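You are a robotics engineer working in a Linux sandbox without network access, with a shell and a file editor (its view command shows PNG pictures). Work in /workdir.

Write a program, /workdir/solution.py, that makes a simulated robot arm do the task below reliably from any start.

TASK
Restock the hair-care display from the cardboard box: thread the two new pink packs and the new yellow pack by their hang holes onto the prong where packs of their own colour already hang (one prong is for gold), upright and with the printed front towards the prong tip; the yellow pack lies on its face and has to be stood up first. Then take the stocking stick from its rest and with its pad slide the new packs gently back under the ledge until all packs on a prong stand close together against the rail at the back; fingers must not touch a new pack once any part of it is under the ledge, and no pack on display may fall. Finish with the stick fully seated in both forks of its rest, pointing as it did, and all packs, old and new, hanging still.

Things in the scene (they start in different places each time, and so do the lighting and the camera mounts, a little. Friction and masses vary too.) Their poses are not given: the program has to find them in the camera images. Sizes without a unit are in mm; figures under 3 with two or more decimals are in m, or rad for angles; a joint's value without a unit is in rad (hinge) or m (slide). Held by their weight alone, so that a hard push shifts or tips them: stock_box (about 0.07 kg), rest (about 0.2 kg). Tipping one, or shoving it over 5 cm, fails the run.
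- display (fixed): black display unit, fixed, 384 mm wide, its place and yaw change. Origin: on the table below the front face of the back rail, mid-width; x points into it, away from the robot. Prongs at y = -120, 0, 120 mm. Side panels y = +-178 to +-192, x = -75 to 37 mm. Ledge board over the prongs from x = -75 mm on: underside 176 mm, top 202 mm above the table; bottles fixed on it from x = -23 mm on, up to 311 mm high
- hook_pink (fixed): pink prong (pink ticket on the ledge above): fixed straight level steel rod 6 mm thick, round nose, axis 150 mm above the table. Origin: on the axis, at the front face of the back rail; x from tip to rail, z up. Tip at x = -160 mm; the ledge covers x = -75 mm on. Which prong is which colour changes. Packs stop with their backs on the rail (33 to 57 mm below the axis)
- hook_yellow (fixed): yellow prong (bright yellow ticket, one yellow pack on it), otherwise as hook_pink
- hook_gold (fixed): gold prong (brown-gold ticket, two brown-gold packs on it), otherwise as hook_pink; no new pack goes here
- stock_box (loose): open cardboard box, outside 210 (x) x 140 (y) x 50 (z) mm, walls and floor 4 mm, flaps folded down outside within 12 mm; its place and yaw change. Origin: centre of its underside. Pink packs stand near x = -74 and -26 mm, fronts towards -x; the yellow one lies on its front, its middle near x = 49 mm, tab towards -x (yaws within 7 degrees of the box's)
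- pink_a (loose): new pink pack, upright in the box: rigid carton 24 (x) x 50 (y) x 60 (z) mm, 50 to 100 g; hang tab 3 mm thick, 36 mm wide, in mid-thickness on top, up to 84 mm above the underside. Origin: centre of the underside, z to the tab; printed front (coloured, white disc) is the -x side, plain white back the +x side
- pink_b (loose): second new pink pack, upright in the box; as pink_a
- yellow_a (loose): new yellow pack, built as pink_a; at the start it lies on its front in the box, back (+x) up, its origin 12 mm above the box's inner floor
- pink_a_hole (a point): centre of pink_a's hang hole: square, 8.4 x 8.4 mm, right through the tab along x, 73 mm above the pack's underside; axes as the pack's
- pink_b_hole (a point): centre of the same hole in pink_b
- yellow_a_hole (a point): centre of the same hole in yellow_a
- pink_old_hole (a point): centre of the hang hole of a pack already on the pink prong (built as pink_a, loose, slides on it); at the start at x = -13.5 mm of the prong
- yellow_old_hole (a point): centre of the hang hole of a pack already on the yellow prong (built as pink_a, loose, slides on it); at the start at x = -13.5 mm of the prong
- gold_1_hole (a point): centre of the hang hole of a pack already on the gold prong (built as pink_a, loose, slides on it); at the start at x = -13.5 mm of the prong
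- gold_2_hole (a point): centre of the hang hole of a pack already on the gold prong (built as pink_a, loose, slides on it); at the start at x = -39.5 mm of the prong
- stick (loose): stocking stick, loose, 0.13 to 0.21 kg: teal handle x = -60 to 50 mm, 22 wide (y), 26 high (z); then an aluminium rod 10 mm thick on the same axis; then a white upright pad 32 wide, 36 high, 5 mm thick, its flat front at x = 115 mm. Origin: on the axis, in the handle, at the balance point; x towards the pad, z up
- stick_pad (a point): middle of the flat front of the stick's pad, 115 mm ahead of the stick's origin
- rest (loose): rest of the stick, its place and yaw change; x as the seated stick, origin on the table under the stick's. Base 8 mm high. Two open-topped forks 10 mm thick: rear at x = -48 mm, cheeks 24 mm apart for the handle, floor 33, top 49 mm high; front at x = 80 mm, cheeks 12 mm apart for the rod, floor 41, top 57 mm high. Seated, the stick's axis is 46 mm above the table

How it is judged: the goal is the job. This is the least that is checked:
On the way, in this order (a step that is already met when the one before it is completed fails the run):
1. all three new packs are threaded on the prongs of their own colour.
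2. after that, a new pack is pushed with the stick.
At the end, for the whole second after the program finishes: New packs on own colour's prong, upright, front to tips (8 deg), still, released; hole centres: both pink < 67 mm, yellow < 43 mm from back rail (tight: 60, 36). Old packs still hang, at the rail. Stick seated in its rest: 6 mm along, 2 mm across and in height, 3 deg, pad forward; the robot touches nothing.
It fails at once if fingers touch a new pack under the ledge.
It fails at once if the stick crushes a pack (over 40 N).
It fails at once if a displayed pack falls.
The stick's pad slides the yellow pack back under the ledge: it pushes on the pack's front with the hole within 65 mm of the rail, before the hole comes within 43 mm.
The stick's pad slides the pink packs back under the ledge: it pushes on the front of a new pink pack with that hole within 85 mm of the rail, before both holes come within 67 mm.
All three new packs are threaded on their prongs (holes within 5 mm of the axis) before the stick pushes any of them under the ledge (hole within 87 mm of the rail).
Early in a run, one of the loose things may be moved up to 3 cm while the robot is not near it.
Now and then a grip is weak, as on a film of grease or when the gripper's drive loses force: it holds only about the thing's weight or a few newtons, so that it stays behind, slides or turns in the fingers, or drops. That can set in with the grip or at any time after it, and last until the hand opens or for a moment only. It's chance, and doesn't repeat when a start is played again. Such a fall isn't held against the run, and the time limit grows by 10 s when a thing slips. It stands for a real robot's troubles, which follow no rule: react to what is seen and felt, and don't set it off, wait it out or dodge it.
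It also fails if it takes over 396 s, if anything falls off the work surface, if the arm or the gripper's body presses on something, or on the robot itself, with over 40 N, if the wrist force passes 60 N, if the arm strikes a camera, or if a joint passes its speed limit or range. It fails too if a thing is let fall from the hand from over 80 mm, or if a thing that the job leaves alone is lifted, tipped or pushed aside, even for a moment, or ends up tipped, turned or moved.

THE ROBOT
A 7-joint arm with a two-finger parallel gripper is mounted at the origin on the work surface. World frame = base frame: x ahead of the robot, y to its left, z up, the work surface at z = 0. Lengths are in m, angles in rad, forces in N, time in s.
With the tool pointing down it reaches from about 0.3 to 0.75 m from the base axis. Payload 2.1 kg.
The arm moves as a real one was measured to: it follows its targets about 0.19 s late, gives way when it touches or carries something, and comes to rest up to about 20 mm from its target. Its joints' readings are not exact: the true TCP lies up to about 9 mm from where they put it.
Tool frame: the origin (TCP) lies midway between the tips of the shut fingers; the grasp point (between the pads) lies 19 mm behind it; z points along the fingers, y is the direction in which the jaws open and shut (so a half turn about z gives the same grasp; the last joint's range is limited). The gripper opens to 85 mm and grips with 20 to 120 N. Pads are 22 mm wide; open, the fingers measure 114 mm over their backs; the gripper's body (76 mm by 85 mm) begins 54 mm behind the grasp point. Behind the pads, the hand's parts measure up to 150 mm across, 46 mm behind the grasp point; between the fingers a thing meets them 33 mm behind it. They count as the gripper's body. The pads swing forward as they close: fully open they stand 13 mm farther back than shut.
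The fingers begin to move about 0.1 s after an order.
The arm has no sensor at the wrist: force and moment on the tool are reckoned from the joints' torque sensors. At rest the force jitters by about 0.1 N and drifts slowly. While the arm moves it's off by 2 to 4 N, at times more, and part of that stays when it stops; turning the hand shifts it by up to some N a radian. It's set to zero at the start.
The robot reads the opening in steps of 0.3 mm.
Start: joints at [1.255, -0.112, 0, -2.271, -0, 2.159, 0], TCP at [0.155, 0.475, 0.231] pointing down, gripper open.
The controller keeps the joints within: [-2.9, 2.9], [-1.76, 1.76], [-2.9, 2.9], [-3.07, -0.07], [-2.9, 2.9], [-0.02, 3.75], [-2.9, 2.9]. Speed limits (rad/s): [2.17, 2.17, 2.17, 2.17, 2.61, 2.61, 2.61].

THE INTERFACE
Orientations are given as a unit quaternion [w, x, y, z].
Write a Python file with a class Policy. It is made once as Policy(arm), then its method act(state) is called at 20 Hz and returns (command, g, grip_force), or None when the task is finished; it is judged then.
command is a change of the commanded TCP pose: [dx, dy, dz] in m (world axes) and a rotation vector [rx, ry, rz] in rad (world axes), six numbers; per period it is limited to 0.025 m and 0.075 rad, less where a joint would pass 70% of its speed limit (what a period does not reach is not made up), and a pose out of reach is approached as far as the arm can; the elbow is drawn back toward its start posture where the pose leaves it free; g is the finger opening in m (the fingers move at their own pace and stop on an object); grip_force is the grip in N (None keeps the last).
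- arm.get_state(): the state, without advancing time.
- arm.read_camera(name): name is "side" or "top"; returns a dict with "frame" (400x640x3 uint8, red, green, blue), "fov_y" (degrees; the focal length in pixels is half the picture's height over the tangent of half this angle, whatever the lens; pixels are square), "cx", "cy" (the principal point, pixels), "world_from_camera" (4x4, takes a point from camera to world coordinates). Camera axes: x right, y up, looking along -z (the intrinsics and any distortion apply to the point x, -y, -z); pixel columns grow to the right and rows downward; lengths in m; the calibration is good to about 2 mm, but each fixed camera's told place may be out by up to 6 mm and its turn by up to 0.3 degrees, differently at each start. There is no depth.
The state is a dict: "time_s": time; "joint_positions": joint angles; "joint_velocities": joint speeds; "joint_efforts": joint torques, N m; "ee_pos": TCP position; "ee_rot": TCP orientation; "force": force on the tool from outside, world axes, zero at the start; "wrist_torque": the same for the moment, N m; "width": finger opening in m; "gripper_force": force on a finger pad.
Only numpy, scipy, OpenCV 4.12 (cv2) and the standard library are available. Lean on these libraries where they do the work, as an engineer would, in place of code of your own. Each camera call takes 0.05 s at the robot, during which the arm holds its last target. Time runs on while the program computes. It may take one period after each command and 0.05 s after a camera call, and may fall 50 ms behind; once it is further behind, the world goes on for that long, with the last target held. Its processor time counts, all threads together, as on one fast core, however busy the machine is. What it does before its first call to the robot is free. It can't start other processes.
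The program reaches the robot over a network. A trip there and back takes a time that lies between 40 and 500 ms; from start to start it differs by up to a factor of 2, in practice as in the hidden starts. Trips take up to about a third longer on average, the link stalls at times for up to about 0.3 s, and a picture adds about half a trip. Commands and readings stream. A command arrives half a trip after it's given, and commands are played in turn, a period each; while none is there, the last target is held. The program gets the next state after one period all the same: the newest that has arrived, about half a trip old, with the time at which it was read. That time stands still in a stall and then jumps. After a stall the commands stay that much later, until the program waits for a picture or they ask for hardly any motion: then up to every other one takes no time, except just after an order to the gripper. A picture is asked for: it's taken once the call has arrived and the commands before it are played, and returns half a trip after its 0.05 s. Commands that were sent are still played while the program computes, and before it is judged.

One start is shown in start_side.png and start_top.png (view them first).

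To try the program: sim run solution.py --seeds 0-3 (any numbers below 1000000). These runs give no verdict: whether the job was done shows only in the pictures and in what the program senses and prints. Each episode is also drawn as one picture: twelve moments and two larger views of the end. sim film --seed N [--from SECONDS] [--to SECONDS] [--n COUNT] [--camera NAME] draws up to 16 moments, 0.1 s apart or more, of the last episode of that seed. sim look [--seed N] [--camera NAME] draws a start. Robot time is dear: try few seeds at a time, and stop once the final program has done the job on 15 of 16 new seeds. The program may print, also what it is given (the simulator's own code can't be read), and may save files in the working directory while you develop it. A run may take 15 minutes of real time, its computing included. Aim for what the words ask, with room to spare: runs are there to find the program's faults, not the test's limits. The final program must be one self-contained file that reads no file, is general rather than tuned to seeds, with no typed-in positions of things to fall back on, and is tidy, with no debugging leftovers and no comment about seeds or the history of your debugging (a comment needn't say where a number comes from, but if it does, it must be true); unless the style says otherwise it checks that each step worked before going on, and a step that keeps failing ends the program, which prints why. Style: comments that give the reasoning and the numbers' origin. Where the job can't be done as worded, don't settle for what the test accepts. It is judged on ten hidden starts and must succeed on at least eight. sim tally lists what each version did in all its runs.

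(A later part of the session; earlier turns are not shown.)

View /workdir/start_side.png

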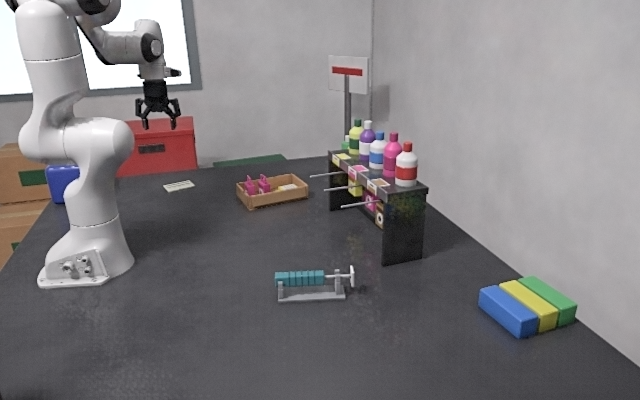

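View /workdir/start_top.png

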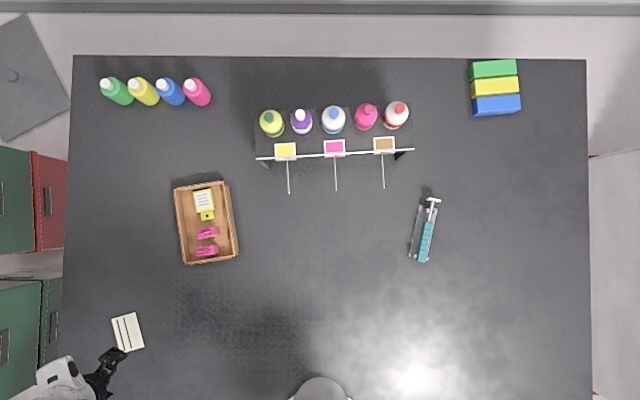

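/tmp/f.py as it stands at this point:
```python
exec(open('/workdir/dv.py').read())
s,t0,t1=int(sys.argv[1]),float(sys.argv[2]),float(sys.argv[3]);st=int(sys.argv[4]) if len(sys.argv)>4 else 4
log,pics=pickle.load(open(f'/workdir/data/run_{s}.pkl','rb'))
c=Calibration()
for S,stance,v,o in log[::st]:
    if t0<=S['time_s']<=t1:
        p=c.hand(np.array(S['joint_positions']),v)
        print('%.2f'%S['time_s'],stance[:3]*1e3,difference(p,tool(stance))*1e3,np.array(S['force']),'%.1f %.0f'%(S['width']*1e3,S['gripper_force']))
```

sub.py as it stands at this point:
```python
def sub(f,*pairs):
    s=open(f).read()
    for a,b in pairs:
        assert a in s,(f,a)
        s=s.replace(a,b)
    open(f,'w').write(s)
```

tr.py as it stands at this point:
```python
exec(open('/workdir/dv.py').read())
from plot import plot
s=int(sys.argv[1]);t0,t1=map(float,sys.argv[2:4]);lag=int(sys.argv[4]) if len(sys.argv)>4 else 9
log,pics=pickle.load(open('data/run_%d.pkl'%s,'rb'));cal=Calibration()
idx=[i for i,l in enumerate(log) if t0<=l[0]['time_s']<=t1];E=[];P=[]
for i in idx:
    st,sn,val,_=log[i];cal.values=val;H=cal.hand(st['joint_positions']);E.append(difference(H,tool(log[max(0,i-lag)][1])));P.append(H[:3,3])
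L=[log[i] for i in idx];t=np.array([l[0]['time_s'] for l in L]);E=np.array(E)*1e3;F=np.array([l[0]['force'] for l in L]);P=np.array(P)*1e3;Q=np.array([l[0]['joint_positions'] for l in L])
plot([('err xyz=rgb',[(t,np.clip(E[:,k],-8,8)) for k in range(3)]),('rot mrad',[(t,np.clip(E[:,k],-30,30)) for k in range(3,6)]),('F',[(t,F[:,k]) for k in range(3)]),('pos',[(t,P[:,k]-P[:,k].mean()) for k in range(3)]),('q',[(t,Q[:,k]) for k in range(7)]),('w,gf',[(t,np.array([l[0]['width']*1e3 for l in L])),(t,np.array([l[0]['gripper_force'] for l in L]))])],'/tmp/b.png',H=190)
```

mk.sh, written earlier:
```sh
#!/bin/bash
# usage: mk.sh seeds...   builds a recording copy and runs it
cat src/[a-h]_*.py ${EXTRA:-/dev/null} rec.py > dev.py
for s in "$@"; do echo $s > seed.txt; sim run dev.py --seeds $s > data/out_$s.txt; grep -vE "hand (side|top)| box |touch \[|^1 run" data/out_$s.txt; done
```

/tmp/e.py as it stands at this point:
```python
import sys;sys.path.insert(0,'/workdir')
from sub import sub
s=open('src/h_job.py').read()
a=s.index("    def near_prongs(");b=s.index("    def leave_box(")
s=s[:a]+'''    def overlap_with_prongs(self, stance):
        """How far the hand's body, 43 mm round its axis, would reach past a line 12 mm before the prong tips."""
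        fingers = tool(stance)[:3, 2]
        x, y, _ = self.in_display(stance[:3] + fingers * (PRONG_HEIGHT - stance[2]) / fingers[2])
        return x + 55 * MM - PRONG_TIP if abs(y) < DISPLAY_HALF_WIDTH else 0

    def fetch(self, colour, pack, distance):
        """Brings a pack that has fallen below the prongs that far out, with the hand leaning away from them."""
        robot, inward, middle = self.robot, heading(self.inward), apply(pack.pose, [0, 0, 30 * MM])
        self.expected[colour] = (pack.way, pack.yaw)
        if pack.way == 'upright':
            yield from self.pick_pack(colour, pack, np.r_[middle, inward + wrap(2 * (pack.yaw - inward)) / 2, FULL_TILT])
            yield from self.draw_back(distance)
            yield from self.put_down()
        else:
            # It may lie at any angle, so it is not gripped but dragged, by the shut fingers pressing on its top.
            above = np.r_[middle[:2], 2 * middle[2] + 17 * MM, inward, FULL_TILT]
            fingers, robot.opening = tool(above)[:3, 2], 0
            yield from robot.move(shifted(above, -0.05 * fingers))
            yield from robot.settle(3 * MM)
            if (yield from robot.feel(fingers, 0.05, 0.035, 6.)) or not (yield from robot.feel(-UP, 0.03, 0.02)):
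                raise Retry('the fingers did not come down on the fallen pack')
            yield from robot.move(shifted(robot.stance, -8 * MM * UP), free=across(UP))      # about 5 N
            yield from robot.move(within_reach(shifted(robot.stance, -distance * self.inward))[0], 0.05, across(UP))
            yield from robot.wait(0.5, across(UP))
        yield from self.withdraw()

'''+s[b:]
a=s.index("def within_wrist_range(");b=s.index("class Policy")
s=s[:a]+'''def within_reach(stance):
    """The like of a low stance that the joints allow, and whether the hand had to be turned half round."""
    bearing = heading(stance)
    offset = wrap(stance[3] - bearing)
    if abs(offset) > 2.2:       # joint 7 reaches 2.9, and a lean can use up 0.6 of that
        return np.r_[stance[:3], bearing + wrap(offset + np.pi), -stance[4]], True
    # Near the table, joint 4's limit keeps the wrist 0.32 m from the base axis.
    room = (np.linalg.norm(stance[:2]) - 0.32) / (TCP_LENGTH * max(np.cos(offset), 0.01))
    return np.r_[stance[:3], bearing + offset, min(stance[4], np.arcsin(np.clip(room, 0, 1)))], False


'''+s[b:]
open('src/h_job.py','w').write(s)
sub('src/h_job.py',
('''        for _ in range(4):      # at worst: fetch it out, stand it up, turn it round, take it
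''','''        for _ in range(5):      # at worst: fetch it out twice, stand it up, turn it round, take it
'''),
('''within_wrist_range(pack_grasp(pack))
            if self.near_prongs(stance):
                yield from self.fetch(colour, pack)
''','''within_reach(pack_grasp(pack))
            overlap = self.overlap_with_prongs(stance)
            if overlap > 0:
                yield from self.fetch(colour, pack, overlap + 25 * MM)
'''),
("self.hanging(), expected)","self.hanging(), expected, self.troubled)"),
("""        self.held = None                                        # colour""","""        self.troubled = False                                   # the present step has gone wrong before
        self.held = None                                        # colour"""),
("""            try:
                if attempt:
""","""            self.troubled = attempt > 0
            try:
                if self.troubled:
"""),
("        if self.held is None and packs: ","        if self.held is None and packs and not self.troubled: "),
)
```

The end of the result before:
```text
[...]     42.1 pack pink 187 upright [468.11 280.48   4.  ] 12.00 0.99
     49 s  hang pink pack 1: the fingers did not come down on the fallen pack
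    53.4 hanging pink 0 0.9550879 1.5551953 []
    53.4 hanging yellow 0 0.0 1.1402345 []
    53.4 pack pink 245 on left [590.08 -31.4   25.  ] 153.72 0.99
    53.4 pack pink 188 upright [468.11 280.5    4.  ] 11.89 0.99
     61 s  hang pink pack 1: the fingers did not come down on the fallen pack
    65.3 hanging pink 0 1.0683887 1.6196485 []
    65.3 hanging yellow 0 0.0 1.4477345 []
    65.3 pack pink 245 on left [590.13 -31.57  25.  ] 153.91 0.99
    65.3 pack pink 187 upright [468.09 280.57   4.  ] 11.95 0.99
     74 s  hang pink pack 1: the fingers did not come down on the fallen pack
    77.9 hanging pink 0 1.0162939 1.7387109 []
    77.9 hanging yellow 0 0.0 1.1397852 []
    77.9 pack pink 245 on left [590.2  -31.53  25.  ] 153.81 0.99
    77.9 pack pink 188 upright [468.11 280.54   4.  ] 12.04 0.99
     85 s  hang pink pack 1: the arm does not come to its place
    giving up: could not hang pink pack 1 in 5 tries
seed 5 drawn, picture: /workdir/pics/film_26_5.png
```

```bash
cd /workdir && python3 /tmp/f.py 5 36.5 51 4; grep touch data/out_5.txt; sim film --seed 5 --from 38.1 --to 39.2 --n 12 --camera side
```

```text
36.56 [572.03  23.5  103.19] [-19.27   3.69 -22.92   4.06  -2.44  -0.24] [ 3.36 -2.18 -0.19] 49.4 52
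36.76 [573.98  23.41 104.89] [-19.28   3.26 -21.59   4.22  -0.14  -1.66] [ 2.31 -1.72 -0.94] 49.4 52
36.97 [573.98  23.41 104.89] [ -9.81   1.22 -12.75   4.35  -0.01  -6.52] [ 1.85 -2.56 -1.22] 49.4 52
37.16 [573.98  23.41 104.89] [-2.58 -0.06 -5.75  4.52 -1.43 -9.6 ] [ 2.1  -1.34 -1.49] 49.4 52
37.19 [573.98  23.41 104.89] [-2.12 -0.16 -5.28  4.53 -1.4  -9.83] [ 2.08 -1.75 -1.28] 49.4 52
37.56 [573.98  23.41 104.89] [-2.15 -0.33 -5.04  1.87 -0.15 -6.08] [ 1.61 -2.15 -1.27] 49.4 52
37.77 [573.98  23.41 104.89] [-2.13 -0.35 -4.83  0.94 -0.27 -4.61] [ 1.71 -1.94 -1.31] 49.4 52
37.95 [573.98  23.41 104.89] [-2.37 -0.3  -4.47  0.25  1.08 -3.26] [ 1.83 -1.88 -1.29] 49.4 52
38.17 [573.98  23.41 104.89] [-1.55 -0.23 -3.1  -0.14  1.42 -1.93] [ 2.   -1.21 -1.04] 49.4 52
38.35 [573.98  23.41 104.89] [-1.07 -0.21 -2.1  -0.22  1.36 -1.13] [ 1.54 -1.56 -1.23] 49.4 52
38.56 [573.98  23.41 104.89] [-0.44 -0.12 -0.96 -0.16  0.6  -0.32] [ 1.56 -1.89 -0.74] 52.4 0
38.77 [573.98  23.41 104.89] [ 0.42 -0.09  0.8   0.06 -0.94  0.23] [ 1.48 -2.09 -1.01] 52.4 0
38.93 [573.98  23.41 104.89] [ 0.57 -0.08  1.3   0.12 -1.27  0.66] [ 1.53 -2.17 -1.03] 44.1 0
39.16 [574.56  23.32 106.24] [ 0.03  0.    0.02  0.12 -1.25  1.24] [ 1.54 -2.13 -1.  ] 10.4 0
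39.37 [574.56  23.32 106.24] [ 0.03 -0.11  0.01 -0.09 -1.23  1.81] [ 1.38 -2.02 -0.82] 0.0 0
39.56 [574.56  23.32 106.24] [ 0.17 -0.22  0.14 -0.12 -1.52  2.12] [ 1.16 -1.91 -0.84] 0.0 0
39.76 [574.56  23.32 106.24] [ 0.61 -0.19  0.62  0.03 -2.46  2.38] [ 1.22 -1.93 -0.76] 0.0 0
39.96 [574.56  23.32 106.24] [ 0.6  -0.23  0.61 -0.06 -2.44  2.77] [ 1.25 -1.92 -0.8 ] 0.0 0
40.17 [559.99  23.93 106.24] [14.83 -0.76  0.41  0.01 -1.03  3.04] [ 1.28 -2.08 -0.56] 0.0 0
40.35 [539.18  24.8  106.24] [35.62 -1.63  0.4  -0.07 -0.95  3.42] [ 1.24 -2.09 -0.56] 0.0 0
40.55 [532.89  24.49 108.1 ] [41.93 -1.4  -1.4  -0.39 -4.52  3.11] [ 1.28 -1.96 -0.62] 0.0 0
40.77 [505.61  21.62 121.21] [ 60.44   2.02 -16.26  -4.15 -21.27  -2.79] [ 2.24 -2.05  0.85] 0.0 0
40.95 [460.52  16.88 142.87] [ 87.68   8.43 -38.59  -5.19 -57.17 -11.07] [ 0.44 -2.32  1.47] 0.0 0
41.17 [407.53  11.31 168.33] [ 127.84   13.75  -60.03   -4.34 -104.81  -21.28] [ 3.82 -1.45  2.15] 0.0 0
41.37 [357.09   6.   192.57] [ 159.2    15.51  -77.14   -5.31 -128.95  -31.29] [ 3.68 -1.44  0.9 ] 0.0 0
41.55 [317.8    1.87 211.45] [ 164.59   15.24  -78.92   -5.17 -124.13  -31.73] [ 3.9 -1.3 -1. ] 0.0 0
41.74 [300.19   0.02 219.91] [134.44  11.79 -60.66  -3.18 -90.53 -26.13] [ 3.05 -1.32  1.51] 0.0 0
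41.93 [300.   0. 220.] [ 82.98   6.55 -33.24   0.29 -43.74 -17.69] [ 2.69 -1.    1.29] 0.0 0
44.73 [304.83  -0.72 218.2 ] [-6.92  2.29  6.3   9.63  5.71 -3.61] [ 1.65 -2.39  0.13] 0.0 0
44.93 [324.44  -3.62 210.9 ] [-26.52   5.2   13.61   9.78  38.47  -0.67] [ 1.57 -2.4   0.02] 0.0 0
45.14 [355.72  -8.25 199.25] [-53.15   9.44  24.47  10.33  79.08   3.29] [ 1.14 -1.11  1.89] 0.0 0
45.34 [394.98 -14.07 184.63] [-74.38  11.83  31.26  10.5  109.57   6.26] [ 0.7  -1.03 -0.75] 0.0 0
45.54 [438.56 -20.52 168.41] [-88.92  14.01  36.11   9.53 128.89   8.05] [ 1.77 -2.52  0.3 ] 0.0 0
45.74 [482.76 -27.07 151.95] [-95.87  15.72  39.96   7.79 136.71  10.25] [ 2.83 -2.58  0.43] 0.0 0
45.94 [523.91 -33.16 136.62] [-100.5    16.09   41.24    6.95  148.51   13.21] [ 0.69 -1.3   1.56] 0.0 0
46.14 [558.33 -38.26 123.81] [-93.43  15.57  40.21   8.98 134.83  13.06] [ 0.63 -1.5   1.54] 0.0 0
46.33 [582.34 -41.82 114.87] [-79.43  12.9   34.44   9.27 115.14   9.58] [ 1.56 -1.72  1.07] 0.0 0
46.54 [592.26 -43.29 111.18] [-49.72   4.59  21.04   4.69  72.61   2.47] [ 1.37 -1.59 -0.28] 0.0 0
46.73 [592.34 -43.3  111.15] [-22.54   1.92   8.79  -1.28  34.53   1.55] [ 0.5  -1.85 -1.68] 0.0 0
46.94 [592.34 -43.3  111.15] [-5.99 -0.74 -0.17 -3.49 14.57 -1.71] [ 2.37 -0.77  0.45] 0.0 0
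47.11 [592.34 -43.3  111.15] [-2.49 -1.87 -2.21 -4.14 11.83 -3.51] [ 1.45 -1.42  0.81] 0.0 0
47.34 [592.34 -43.3  111.15] [-1.4  -1.01 -1.36 -3.95  9.81 -2.1 ] [ 1.14 -1.04  0.53] 0.0 0
47.54 [594.76 -43.4  106.58] [-3.75  0.09  3.2  -2.99  9.72 -0.76] [ 1.36 -0.5   0.59] 0.0 0
47.73 [598.   -43.53 100.49] [-6.76  0.5   9.49 -1.69  8.6  -0.86] [ 1.36 -0.51  0.79] 0.0 0
47.93 [601.23 -43.67  94.4 ] [-8.62  0.57 15.86 -0.2   4.22 -1.83] [ 0.92 -0.24  0.89] 0.0 0
48.13 [604.47 -43.8   88.31] [-9.29  0.49 17.3   1.25  2.73 -3.31] [ 1.36 -0.58  1.01] 0.0 0
48.34 [607.7  -43.94  82.22] [-9.19  0.31 16.29  0.54  2.57 -1.84] [ 0.76 -1.41  1.26] 0.0 0
48.50 [610.94 -44.07  76.13] [-9.87  0.01 17.24 -1.36  2.57  1.24] [ 0.73 -2.32  1.51] 0.0 0
48.73 [614.17 -44.21  70.04] [-9.26 -0.37 16.32 -3.93  2.38  5.42] [-2.58  0.67  4.22] -0.0 0
48.94 [615.79 -44.27  67.  ] [-6.75  3.6  16.07 -2.55 -2.42  9.99] [-2.04 -0.46  4.13] 0.0 0
49.14 [615.79 -44.27  67.  ] [-3.71  5.64 14.77 -1.19 -8.24 10.22] [-7.03  0.02  7.5 ] 0.0 0
49.33 [603.64 -38.29  81.78] [ 8.72 -0.39  0.11 -1.   -9.45  9.55] [-8.63  0.52  8.71] -0.0 0
49.52 [583.54 -37.45  81.78] [28.93 -1.14  0.28  0.03 -9.94  8.46] [-3.37 -0.65  3.92] -0.0 0
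49.70 [559.92 -36.46  81.78] [51.18 -2.24 -0.03  1.53 -8.42  4.77] [-0.67 -2.61  0.75] -0.0 0
49.90 [540.85 -35.67  81.78] [57.59 -5.03 -4.01  0.48  1.78  0.71] [-0.11 -2.54  1.86] 0.0 0
50.14 [534.25 -35.39  81.78] [37.85 -6.02 -6.04  0.3   5.64 -1.95] [ 0.91 -2.41  0.66] 0.0 0
50.34 [529.32 -35.19  91.07] [ 20.91  -4.81 -14.37   1.22   6.73  -1.21] [ 0.52 -2.31  0.89] 0.0 0
50.54 [518.78 -34.75 110.91] [ 18.24  -4.97 -32.68   0.74   8.43  -1.13] [ 0.86 -1.23  0.49] 0.0 0
50.73 [515.19 -34.6  117.67] [ 19.32  -3.73 -33.38   2.82   1.93  -0.15] [ 1.89 -1.34 -1.25] 0.0 0
50.94 [513.13 -34.51 121.54] [ 16.64   2.36 -20.46  15.    -4.18   4.66] [ 0.72  0.19 -1.58] 0.0 0
     11 s  find the pink prong by touch: done
     18 s  find the yellow prong by touch: done
    35.3 touch [3.05 3.11 3.46 3.68 4.   4.52 5.1  5.29]
    49.2 touch [ 3.39  3.73  4.43  4.75  5.22  5.39  9.75 10.94]
    61.0 touch [ 2.81  2.58  2.46  2.46  4.31  5.02 15.47 10.4 ]
    73.6 touch [ 3.    3.22  3.19  3.7   4.02  5.15 16.17  8.25]
picture: /workdir/pics/part_2_5.png
```

View /workdir/pics/part_2_5.png

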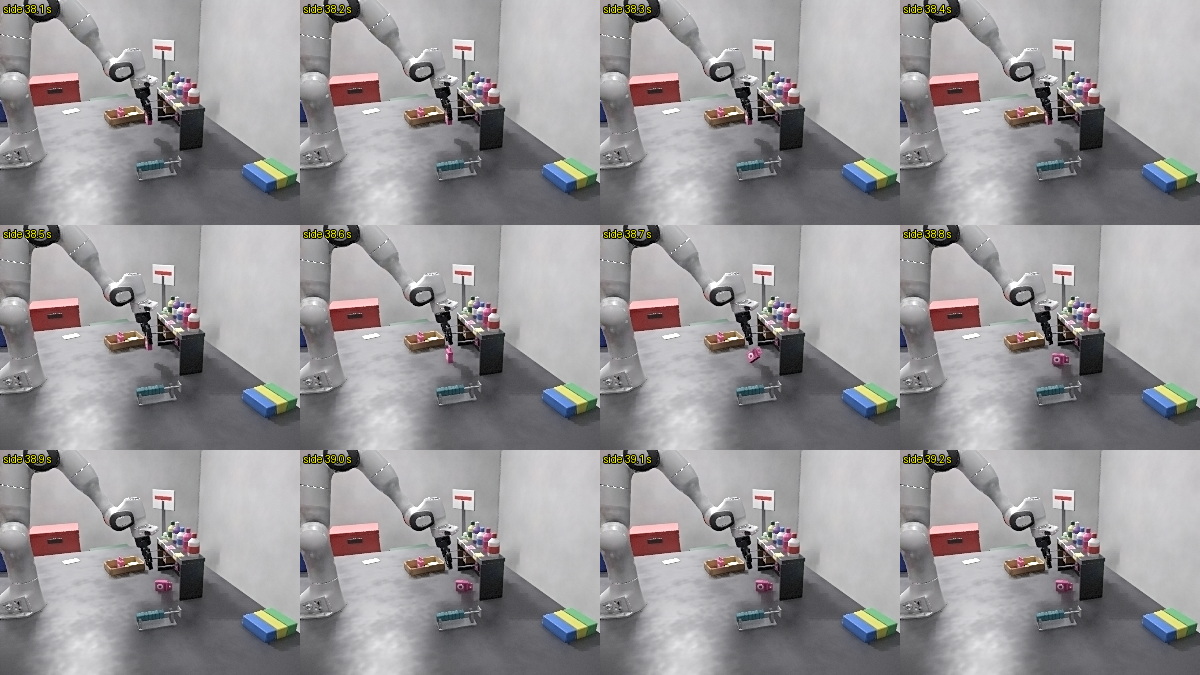

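```bash
cd /workdir && cat > /tmp/e.py <<'E'
import sys;sys.path.insert(0,'/workdir')
from sub import sub
sub('src/h_job.py',
('''            # It may lie at any angle, so it is not gripped but dragged, by the shut fingers pressing on its top.
            above = np.r_[middle[:2], 2 * middle[2] + 17 * MM, inward, FULL_TILT]
''','''            # It may lie at any angle, so it is not gripped but dragged: the shut fingers press on its top,
            # just inside the nearest corner. Their lowest edge is 10 mm nearer and 5 mm lower than the TCP.
            corners = [corner for corner in apply(pack.pose, CARTON.points) if corner[2] > middle[2]]
            corner = min(corners, key=lambda point: point @ self.inward)
            spot = corner + 0.3 * (np.mean(corners, axis=0) - corner)
            above = np.r_[spot + 10 * MM * self.inward + 12 * MM * UP, inward, FULL_TILT]
'''),("robot.feel(-UP, 0.03, 0.02)","robot.feel(-UP, 0.025, 0.02)"))
E
python3 /tmp/e.py
sed "s/__PLAN__/[('thread',1,2.6,.4),('thread',3,3.0,.4)]/" inject.py > /tmp/x.py; EXTRA=/tmp/x.py ./mk.sh 5 | cut -c1-200
```

```text
seed 5: ran (309.15 s, 6.17 s of it while the program computed)
  peaks (forces smoothed over 0.04 s; joint_speed as a share of its limit): {'wrist_N': 11.57, 'joint_speed': 0.49}
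  printed:
    0.0 tie teal [ 1.7  -0.13  0.27] 0.98
    10.0 pinch 5.33 [-143.26   -1.69  123.63]
     11 s  find the pink prong by touch: done
    16.4 pinch 5.03 [-143.66 -120.39  123.92]
     18 s  find the yellow prong by touch: done
    19.5 hanging pink 0 0.84832036 0.07886719 []
    19.5 hanging yellow 0 0.0 1.2848217 []
    19.5 pack pink 203 upright [418.16 271.61   4.  ] 8.57 0.99
    19.5 pack pink 191 upright [468.67 281.07   4.  ] 12.13 0.99
    19.5 tie pink [-1.81 -0.27  4.7 ] 0.98
    19.5 pack pink 203 upright [417.41 271.1    4.  ] 8.65 0.99
    19.5 pack pink 191 upright [467.99 280.58   4.  ] 12.21 0.99
    27.9 grip 49.43 52.25 [ 1.22  0.53  0.53  1.19 -2.33 -2.15]
    32.5 in hand pink [-3.19  0.12 -0.18 -0.04 -1.05  0.  ] 0.92
    35.3 height error -0.06
    38.0 INJECT DROP
     39 s  hang pink pack 1: it slipped out of the fingers
    42.1 hanging pink 0 1.3085694 1.297207 []
    42.1 hanging yellow 0 0.0 1.3125196 []
    42.1 pack pink 245 upright [617.76 -44.98   0.  ] 63.72 0.96
    42.1   search [('on left', 154, np.float64(0.984)), ('on left', 154, np.float64(0.984)), ('on right', 153, np.float64(0.921)), ('on right', 162, np.float64(0.899)), ('on right', -30, np.float64(0.
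    42.1 pack pink 187 upright [468.11 280.48   4.  ] 12.00 0.99
    58.2 hanging pink 0 1.1440332 0.3387549 []
    58.2 hanging yellow 0 0.0 1.1625025 []
    58.2 pack pink 258 on left [408.26 -23.58  25.  ] 154.45 0.99
    58.2 pack pink 189 upright [468.09 280.58   4.  ] 12.12 0.99
    67.5 grip 23.38 49.17 [ 0.47 -0.17  0.6   0.28 -1.92 -0.55]
    83.7 hanging pink 0 0.72761965 0.29138672 []
    83.7 hanging yellow 0 0.0 1.2148633 []
    83.7 pack pink 204 upright [441.22 -15.75   0.  ] 17.54 0.99
    83.7 pack pink 189 upright [468.08 280.54   4.  ] 12.01 0.99
    93.9 grip 49.43 52.75 [-0.09  0.42 -0.23  1.46  0.51  0.34]
    98.5 in hand pink [-3.36  0.14 -0.61  0.06  1.29 -0.  ] 0.93
    101.5 height error -0.14
    108.8 thread False [27.33  0.09 -0.28] [ 1.79 -1.1  -1.47]
    110.0 carried True [ 0.76  0.08 -1.16]
    113.7 hanging pink 28 58.70793 49.914455 [-146.]
    113.7 hanging yellow 0 0.0 1.3050001 []
    114 s  hang pink pack 1: done
    113.7 pack pink 190 upright [468.11 280.59   4.  ] 12.17 0.99
    123.0 grip 49.43 52.26 [ 0.93  0.29  0.67  0.86 -2.58 -2.63]
    127.4 in hand pink [-3.29  0.12  0.51  0.02  0.52 -0.  ] 0.94
    130.3 height error -0.22
    133.3 INJECT DROP
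    135 s  hang pink pack 2: it slipped out of the fingers
    137.6 hanging pink 28 57.467545 49.694153 [-146.]
    137.6 hanging yellow 0 0.0 1.2706982 []
    137.6 pack pink 257 upright [520.62 -37.55   0.  ] -76.74 0.92
    137.6   search [('on left', 13, np.float64(0.986)), ('on left', 13, np.float64(0.986)), ('on right', 13, np.float64(0.963)), ('on right', 13, np.float64(0.963)), ('on left', -166, np.float64(0.942
    148.8 grip 23.38 49.01 [ 0.55  0.01  0.28  0.03 -0.34 -0.31]
    165.7 hanging pink 28 58.527557 49.84492 [-146.]
    165.7 hanging yellow 0 0.0 1.4502685 []
    165.7 pack pink 205 upright [442.59 -15.62   0.  ] -2.90 0.99
    173.5 grip 49.43 53.19 [ 1.08  0.18  0.52 -0.15 -2.38  0.14]
    177.7 in hand pink [-1.57  0.06 -0.77  0.04  1.04 -0.  ] 0.93
    180.5 height error 0.08
    187.6 thread False [27.   -0.75 -0.24] [ 0.52 -0.29  0.4 ]
    188.6 carried True [ 0.59  0.06 -1.17]
    192.0 hanging pink 52 58.957737 48.37097 [-144.]
    192.0 hanging yellow 0 0.0 1.2383497 []
    193 s  hang pink pack 2: done
    192.0 pack yellow 287 on front [580.43 301.93  16.  ] 5.71 0.92
    203.3 grip 49.14 53.33 [ 0.03 -0.07  0.27  1.09 -1.54  0.62]
    222.1 hanging pink 52 58.760624 48.62953 [-144.]
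    222.1 hanging yellow 0 0.0 1.2893751 []
    222.1 pack yellow 198 upright [442.47 -15.19   0.  ] 87.70 0.99
    230.8 grip 49.43 52.62 [ 0.78  0.02  0.94  2.36 -0.92 -2.21]
    234.5 in hand yellow [-3.48  0.14  0.43  0.05  1.23 -0.01] 0.91
    237.1 height error 0.14
    245.5 thread False [28.13 -0.35 -0.36] [ 2.23 -1.28  0.34]
    246.4 carried True [ 0.13 -0.12 -0.97]
    250.0 hanging pink 52 59.02061 49.338978 [-144.]
    250.0 hanging yellow 27 31.867355 28.349209 [-145.]
    251 s  hang yellow pack 1: done
    250.0 tie teal [ 0.54 -0.04 -1.26] 0.98
    253.3 stick [ 480.45 -313.96   45.46] [-3.99 -0.18 -0.  ] [0.988, 0.98]
    261.2 grip 21.31 69.69 [ 0.41 -0.62  0.1  -0.4  -0.52  1.64]
    261.2 in hand teal [-0.13  0.01  0.01  0.    0.01  0.  ] 0.96
    268.3 in hand teal [ 0.33 -0.01  2.51 -0.01 -0.16  0.  ] 0.95
    274.8 push pink True 1.00 [-73.   -0.4 110.2]
    277.1 in hand teal [ 0.56 -0.02  3.5  -0.03 -0.86  0.  ] 0.94
    278 s  the pink packs stopped the pad 1.0 mm from where they stand tight
    279.7 in hand teal [ 0.62 -0.02  2.53 -0.02 -0.38  0.  ] 0.96
    286.9 push yellow True 0.54 [ -48.54 -120.38  110.21]
    289.5 in hand teal [ 0.29 -0.02  2.39 -0.01 -0.28 -0.  ] 0.96
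    290 s  the yellow packs stopped the pad 0.5 mm from where they stand tight
    293.6 in hand teal [ 0.34 -0.02  1.35 -0.02 -0.35  0.  ] 0.96
    302.0 seat True [-0.06 -0.14  1.25 -6.07 -7.2  -0.71]
    306.4 hanging pink 0 5.2667093 11.227441 []
    306.4 hanging yellow 0 0.0 1.0509669 []
    306.4 stick [ 481.17 -314.2    45.56] [-4.14 -0.33 -0.  ] [0.989, 0.978]
    307 s  push the packs home and seat the stick: done
seed 5 drawn, picture: /workdir/pics/film_27_5.png
```

```bash
cd /workdir && sed "s/__PLAN__/[('stand_up',1,4.2,.4),('push',2,1.0,.4)]/" inject.py > /tmp/x.py; cat >> /tmp/x.py <<'E'
_pl=Job.prong_line;_th=Job.thread;_ss=Job.seat_stick;_off={'y':0,'n':0}
Job.prong_line=lambda s,c:_pl(s,c)+_off['y']
def _thread(s,c):
    _off['n']+=1;_off['y']=.0042 if _off['n']==1 else 0
    try: return (yield from _th(s,c))
    finally: _off['y']=0
Job.thread=_thread
def _seat(s):
    j,g=s.seat;s.seat=j,g@transform([0,.0025,0])
    try: return (yield from _ss(s))
    finally: s.seat=j,g
Job.seat_stick=_seat
E
EXTRA=/tmp/x.py ./mk.sh 7 | cut -c1-200
```

```text
seed 7: ran (152.67 s, 9.9 s of it while the program computed)
  peaks (forces smoothed over 0.04 s; joint_speed as a share of its limit): {'wrist_N': 10.36, 'joint_speed': 0.51}
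  printed:
    0.0   learn [-2.92  0.12  0.    0.   -3.38  0.09] 6.69
    0.0 tie teal [-4.62  0.21  2.3 ] 0.98
    10.7 pinch 5.03 [-144.37  123.84  124.54]
     12 s  find the pink prong by touch: done
    17.5 pinch 5.03 [-144.92   -0.08  124.4 ]
     19 s  find the yellow prong by touch: done
    20.5 hanging pink 0 -0.87 0.63500977 []
    20.5 hanging yellow 0 0.87000006 0.39472902 []
    20.5 pack pink 197 upright [434.54 299.7    4.  ] -8.48 0.98
    20.5 pack pink 193 upright [480.92 299.52   4.  ] -12.02 0.99
    20.5 tie pink [ 0.45 -0.07  1.42] 0.98
    20.5 pack pink 197 upright [434.66 299.57   4.  ] -8.58 0.98
    20.5 pack pink 193 upright [481.06 299.39   4.  ] -12.08 0.99
    29.3 grip 49.43 52.53 [ 0.58  0.46  1.21  1.02 -2.97 -4.51]
    34.6 in hand pink [-0.66  0.03 -0.49  0.06  1.23 -0.  ] 0.93
    37.4 height error -0.03
    46.0 thread False [26.78 -2.88 -0.21] [-1.54 -3.09 -1.92]
    47.2 carried True [ 1.96  0.04 -1.16]
    51.0 hanging pink 28 44.199245 41.506294 [-146.]
    51.0 hanging yellow 0 0.87000006 0.029956061 []
     52 s  hang pink pack 1: done
    51.0 pack pink 193 upright [481.25 299.34   4.  ] -11.40 0.99
    61.8 grip 49.43 52.51 [ 1.02  0.45  0.37  0.57 -2.73 -1.51]
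    67.3 in hand pink [ 0.02 -0.   -0.82  0.08  1.82  0.  ] 0.89
    70.3 height error -0.13
    78.9 thread False [27.88 -0.68 -0.12] [-1.39 -3.19 -0.49]
    80.0 carried True [ 0.67  0.15 -1.2 ]
    83.7 hanging pink 50 44.976627 42.06636 [-145.]
    83.7 hanging yellow 0 0.87000006 0.029716805 []
     84 s  hang pink pack 2: done
    83.7 pack yellow 295 on front [590.44 267.77  16.  ] -11.65 0.91
    94.8 grip 49.14 53.18 [ 0.45 -0.05  0.43  0.36 -1.71 -1.16]
     97 s  hang yellow pack 1: the grip has gone weak
    104.6 hanging pink 50 45.231407 42.075283 [-145.]
    104.6 hanging yellow 0 0.87000006 0.053842776 []
    104.6 pack yellow 206 on front [477.63 100.3   12.  ] -10.52 0.94
    104.6   search [('on front', -10, np.float64(0.948)), ('on front', -20, np.float64(0.907)), ('on back', -12, np.float64(0.753)), ('upright', 179, np.float64(0.717)), ('upright', 4, np.float64(0.71
    114 s  hang yellow pack 1: the arm does not come to its place
    116.8 hanging pink 50 45.21106 41.910652 [-145.]
    116.8 hanging yellow 0 0.87000006 0.16034424 []
    116.8 pack yellow 205 on front [477.65 100.31  12.  ] -10.49 0.94
    116.8   search [('on front', -10, np.float64(0.947)), ('on front', -26, np.float64(0.844)), ('on back', -11, np.float64(0.752)), ('upright', 179, np.float64(0.716)), ('upright', 5, np.float64(0.71
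    126 s  hang yellow pack 1: the arm does not come to its place
    129.0 hanging pink 50 45.036304 41.871414 [-145.]
    129.0 hanging yellow 0 0.97705084 0.21528077 []
    129.0 pack yellow 204 on front [477.59 100.29  12.  ] -10.56 0.94
    129.0   search [('on front', -10, np.float64(0.948)), ('on front', -37, np.float64(0.762)), ('on back', -11, np.float64(0.752)), ('upright', 178, np.float64(0.728)), ('upright', 3, np.float64(0.71
    139 s  hang yellow pack 1: the arm does not come to its place
    141.3 hanging pink 50 44.9573 41.715294 [-145.]
    141.3 hanging yellow 0 0.87000006 0.11212891 []
    141.3 pack yellow 235 on front [477.66 100.32  12.  ] -10.53 0.94
    141.3   search [('on front', -10, np.float64(0.948)), ('on front', -30, np.float64(0.815)), ('on back', -12, np.float64(0.752)), ('on left', 98, np.float64(0.728)), ('upright', 180, np.float64(0.7
    151 s  hang yellow pack 1: the arm does not come to its place
    giving up: could not hang yellow pack 1 in 5 tries
seed 7 drawn, picture: /workdir/pics/film_28_7.png
```

```bash
cd /workdir && python3 /tmp/f.py 7 106 115 4;  python3 tr.py 7 104 116; python3 - <<'E'
import pickle,numpy as np
np.set_printoptions(precision=2,suppress=True,linewidth=200)
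log,_=pickle.load(open('/workdir/data/run_7.pkl','rb'))
for S,st,v,o in log[::8]:
    if 105<S['time_s']<115: print('%.1f'%S['time_s'],np.array(S['joint_positions']),st[3:]*57.3)
E
sim film --seed 7 --from 108 --to 114 --n 4 --camera side
```

```text
107.86 [306.53   6.55 211.29] [-3.39 -3.71 11.61  4.47 30.32  8.02] [-0.15 -1.04 -0.31] 64.8 0
108.06 [323.29  23.36 188.94] [-20.28 -20.5   33.78   6.18  95.73  35.2 ] [-0.34 -1.18  0.1 ] 68.4 0
108.24 [342.8   42.95 162.91] [-36.2  -36.63  55.33   9.84 150.97  69.87] [-0.63 -2.03  0.05] 74.0 0
108.46 [360.47  60.67 139.34] [-38.91 -40.37  59.99  13.94 149.99  77.86] [-1.4  -3.08 -0.1 ] 74.0 0
108.65 [377.58  77.84 116.52] [-40.46 -39.04  58.23  21.11 146.91  73.95] [-1.1  -2.   -1.22] 74.0 0
108.86 [390.16  90.47  99.73] [-37.55 -33.88  52.17  20.97 131.44  65.09] [-2.   -3.13  0.71] 74.0 0
109.06 [395.86  96.18  92.14] [-26.3  -25.04  40.87   9.85  83.57  46.64] [ 0.4  -2.99  0.57] 74.0 0
109.25 [399.66 100.    87.06] [-18.08 -14.69  25.55  -4.08  44.75  33.12] [-3.24 -2.39 -0.33] 74.0 0
109.45 [402.74 103.09  82.96] [-14.42  -7.96  14.19  -2.24  38.93  26.17] [-1.83 -3.3   0.16] 74.0 0
109.66 [405.62 105.98  79.11] [-11.47  -6.08  11.22  -1.4   34.32  21.99] [-0.44 -3.02 -0.8 ] 74.0 0
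109.83 [408.72 109.09  74.98] [-11.47  -7.12  12.57  -6.12  29.86  20.38] [-0.53 -2.34 -1.05] 74.0 0
110.06 [411.59 111.97  71.16] [ -9.26  -9.93  15.84 -18.56  11.16  15.24] [-0.38 -1.99 -0.07] 74.0 0
110.26 [412.12 112.5   70.44] [ -5.67  -7.82  15.16 -12.03  -4.7   21.5 ] [-2.05 -3.37  0.41] 74.0 0
110.28 [412.12 112.5   70.44] [ -5.28  -7.65  14.91 -12.11  -5.55  22.51] [-2.12 -3.23  0.27] 74.0 0
110.66 [412.12 112.5   70.44] [ 2.55 -1.41  8.31  4.   -8.88 20.43] [-2.14 -2.74  0.84] 74.0 0
110.83 [412.12 112.5   70.44] [ 1.96 -0.2   5.94 15.81 -0.67 10.91] [-1.28 -3.18  1.22] 74.0 0
111.03 [412.12 112.5   70.44] [ 0.92  2.3   3.97 26.45  6.54  4.81] [-0.8  -2.31  1.12] 74.0 0
111.26 [412.12 112.5   70.44] [-0.86  3.18  2.36 17.65  6.52 13.03] [-0.92 -2.08  1.28] 74.0 0
111.45 [412.12 112.5   70.44] [-1.36  0.1   1.68  8.12 -1.17 12.71] [-0.98 -3.18  1.47] 74.0 0
111.66 [412.12 112.5   70.44] [ 0.15 -0.9   2.15  3.08 -6.08 11.76] [-1.   -3.14  1.54] 74.0 0
111.85 [412.12 112.5   70.44] [ 1.28 -0.88  2.39 -0.8  -8.98 11.47] [-1.07 -3.15  1.26] 74.0 0
112.06 [412.12 112.5   70.44] [  5.46   0.25   3.61  -2.89 -13.2   -7.49] [-0.76 -2.3   1.66] 74.0 0
112.23 [412.12 112.5   70.44] [  6.59   2.53   3.8   -3.36 -13.87 -12.81] [-0.06 -1.88  0.53] 74.0 0
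112.43 [412.12 112.5   70.44] [  6.61   2.99   3.44  -3.17 -13.07 -14.27] [-0.45 -2.14  0.47] 74.0 0
112.65 [412.12 112.5   70.44] [  5.34   4.35   2.84  -6.83 -13.87  -1.16] [-0.37 -0.99  0.6 ] 74.0 0
112.83 [412.12 112.5   70.44] [  4.88   3.7    2.39  -8.98 -14.4    3.38] [-0.05 -0.84  0.72] 74.0 0
113.05 [412.12 112.5   70.44] [  4.47   3.95   2.01  -3.55 -11.91   2.21] [-0.04 -1.02  1.2 ] 74.0 0
113.26 [412.12 112.5   70.44] [ 4.2   4.19  1.84  2.3  -9.81  0.93] [-0.15 -0.87  0.98] 74.0 0
113.41 [412.12 112.5   70.44] [ 4.2   4.12  1.85  3.85 -9.38  0.27] [-0.12 -0.84  0.69] 74.0 0
113.65 [412.12 112.5   70.44] [ 4.21  4.15  1.93  5.19 -9.18 -0.09] [-0.21 -0.93  0.58] 74.0 0
113.85 [412.12 112.5   70.44] [ 4.17  3.82  1.88  3.99 -9.4   2.08] [-0.2  -0.91  0.49] 74.0 0
114.07 [412.12 112.5   70.44] [ 4.03  3.1   1.75  1.14 -9.86  7.16] [-0.15 -0.94  0.51] 74.0 0
114.26 [414.83 115.5   74.75] [  1.09  -0.38  -2.71  -0.76 -10.58  10.83] [-0.08 -1.19  0.5 ] 74.0 0
114.44 [409.53 116.47  86.3 ] [  6.14  -1.47 -14.38  -1.07 -11.35  11.78] [-0.22 -1.06  0.33] 74.0 0
114.66 [404.92 117.31  96.33] [ 10.7   -2.16 -24.4   -0.98 -11.35  12.09] [-0.18 -0.97  0.16] 74.0 0
114.86 [400.06 118.2  106.94] [ 18.11   1.82 -33.43  11.46   3.18  -9.79] [-0.48 -1.11 -0.66] 74.0 0
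108.1 [ 0.3  -0.78 -0.29 -2.84 -0.25  2.08  0.2 ] [-2.15  5.19]
108.5 [ 0.28 -0.74 -0.25 -2.91 -0.24  2.28  0.25] [-5.59 13.48]
108.9 [ 0.27 -0.55 -0.13 -2.99 -0.26  2.67  0.43] [-8.33 20.11]
109.2 [ 0.05 -0.31  0.15 -2.98 -0.5   3.    0.79] [-9.21 22.22]
109.7 [-0.34 -0.18  0.52 -2.91 -0.84  3.11  1.15] [-9.76 23.55]
110.1 [-0.66 -0.17  0.81 -2.84 -1.21  3.13  1.51] [-10.31  24.88]
110.3 [-0.71 -0.13  0.85 -2.79 -1.42  3.12  1.69] [-10.36  25.  ]
110.8 [-0.65 -0.03  0.78 -2.74 -1.56  3.07  1.83] [-10.36  25.  ]
111.3 [-0.53 -0.02  0.68 -2.73 -1.57  3.06  1.84] [-10.36  25.  ]
111.7 [-0.44 -0.02  0.58 -2.73 -1.62  3.04  1.89] [-10.36  25.  ]
112.1 [-0.36 -0.01  0.51 -2.72 -1.59  3.02  1.89] [-10.36  25.  ]
112.4 [-0.29 -0.01  0.45 -2.72 -1.58  3.01  1.89] [-10.36  25.  ]
112.8 [-0.23 -0.01  0.39 -2.72 -1.6   3.01  1.9 ] [-10.36  25.  ]
113.3 [-0.17 -0.    0.33 -2.72 -1.6   3.02  1.9 ] [-10.36  25.  ]
113.7 [-0.13 -0.    0.29 -2.72 -1.6   3.02  1.9 ] [-10.36  25.  ]
114.1 [-0.09 -0.    0.25 -2.72 -1.61  3.02  1.9 ] [-10.36  25.  ]
114.4 [-0.06 -0.    0.22 -2.72 -1.63  3.02  1.9 ] [-10.36  25.  ]
114.9 [-0.03 -0.    0.19 -2.72 -1.52  3.02  1.83] [-10.36  25.  ]
picture: /workdir/pics/part_3_7.png
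```

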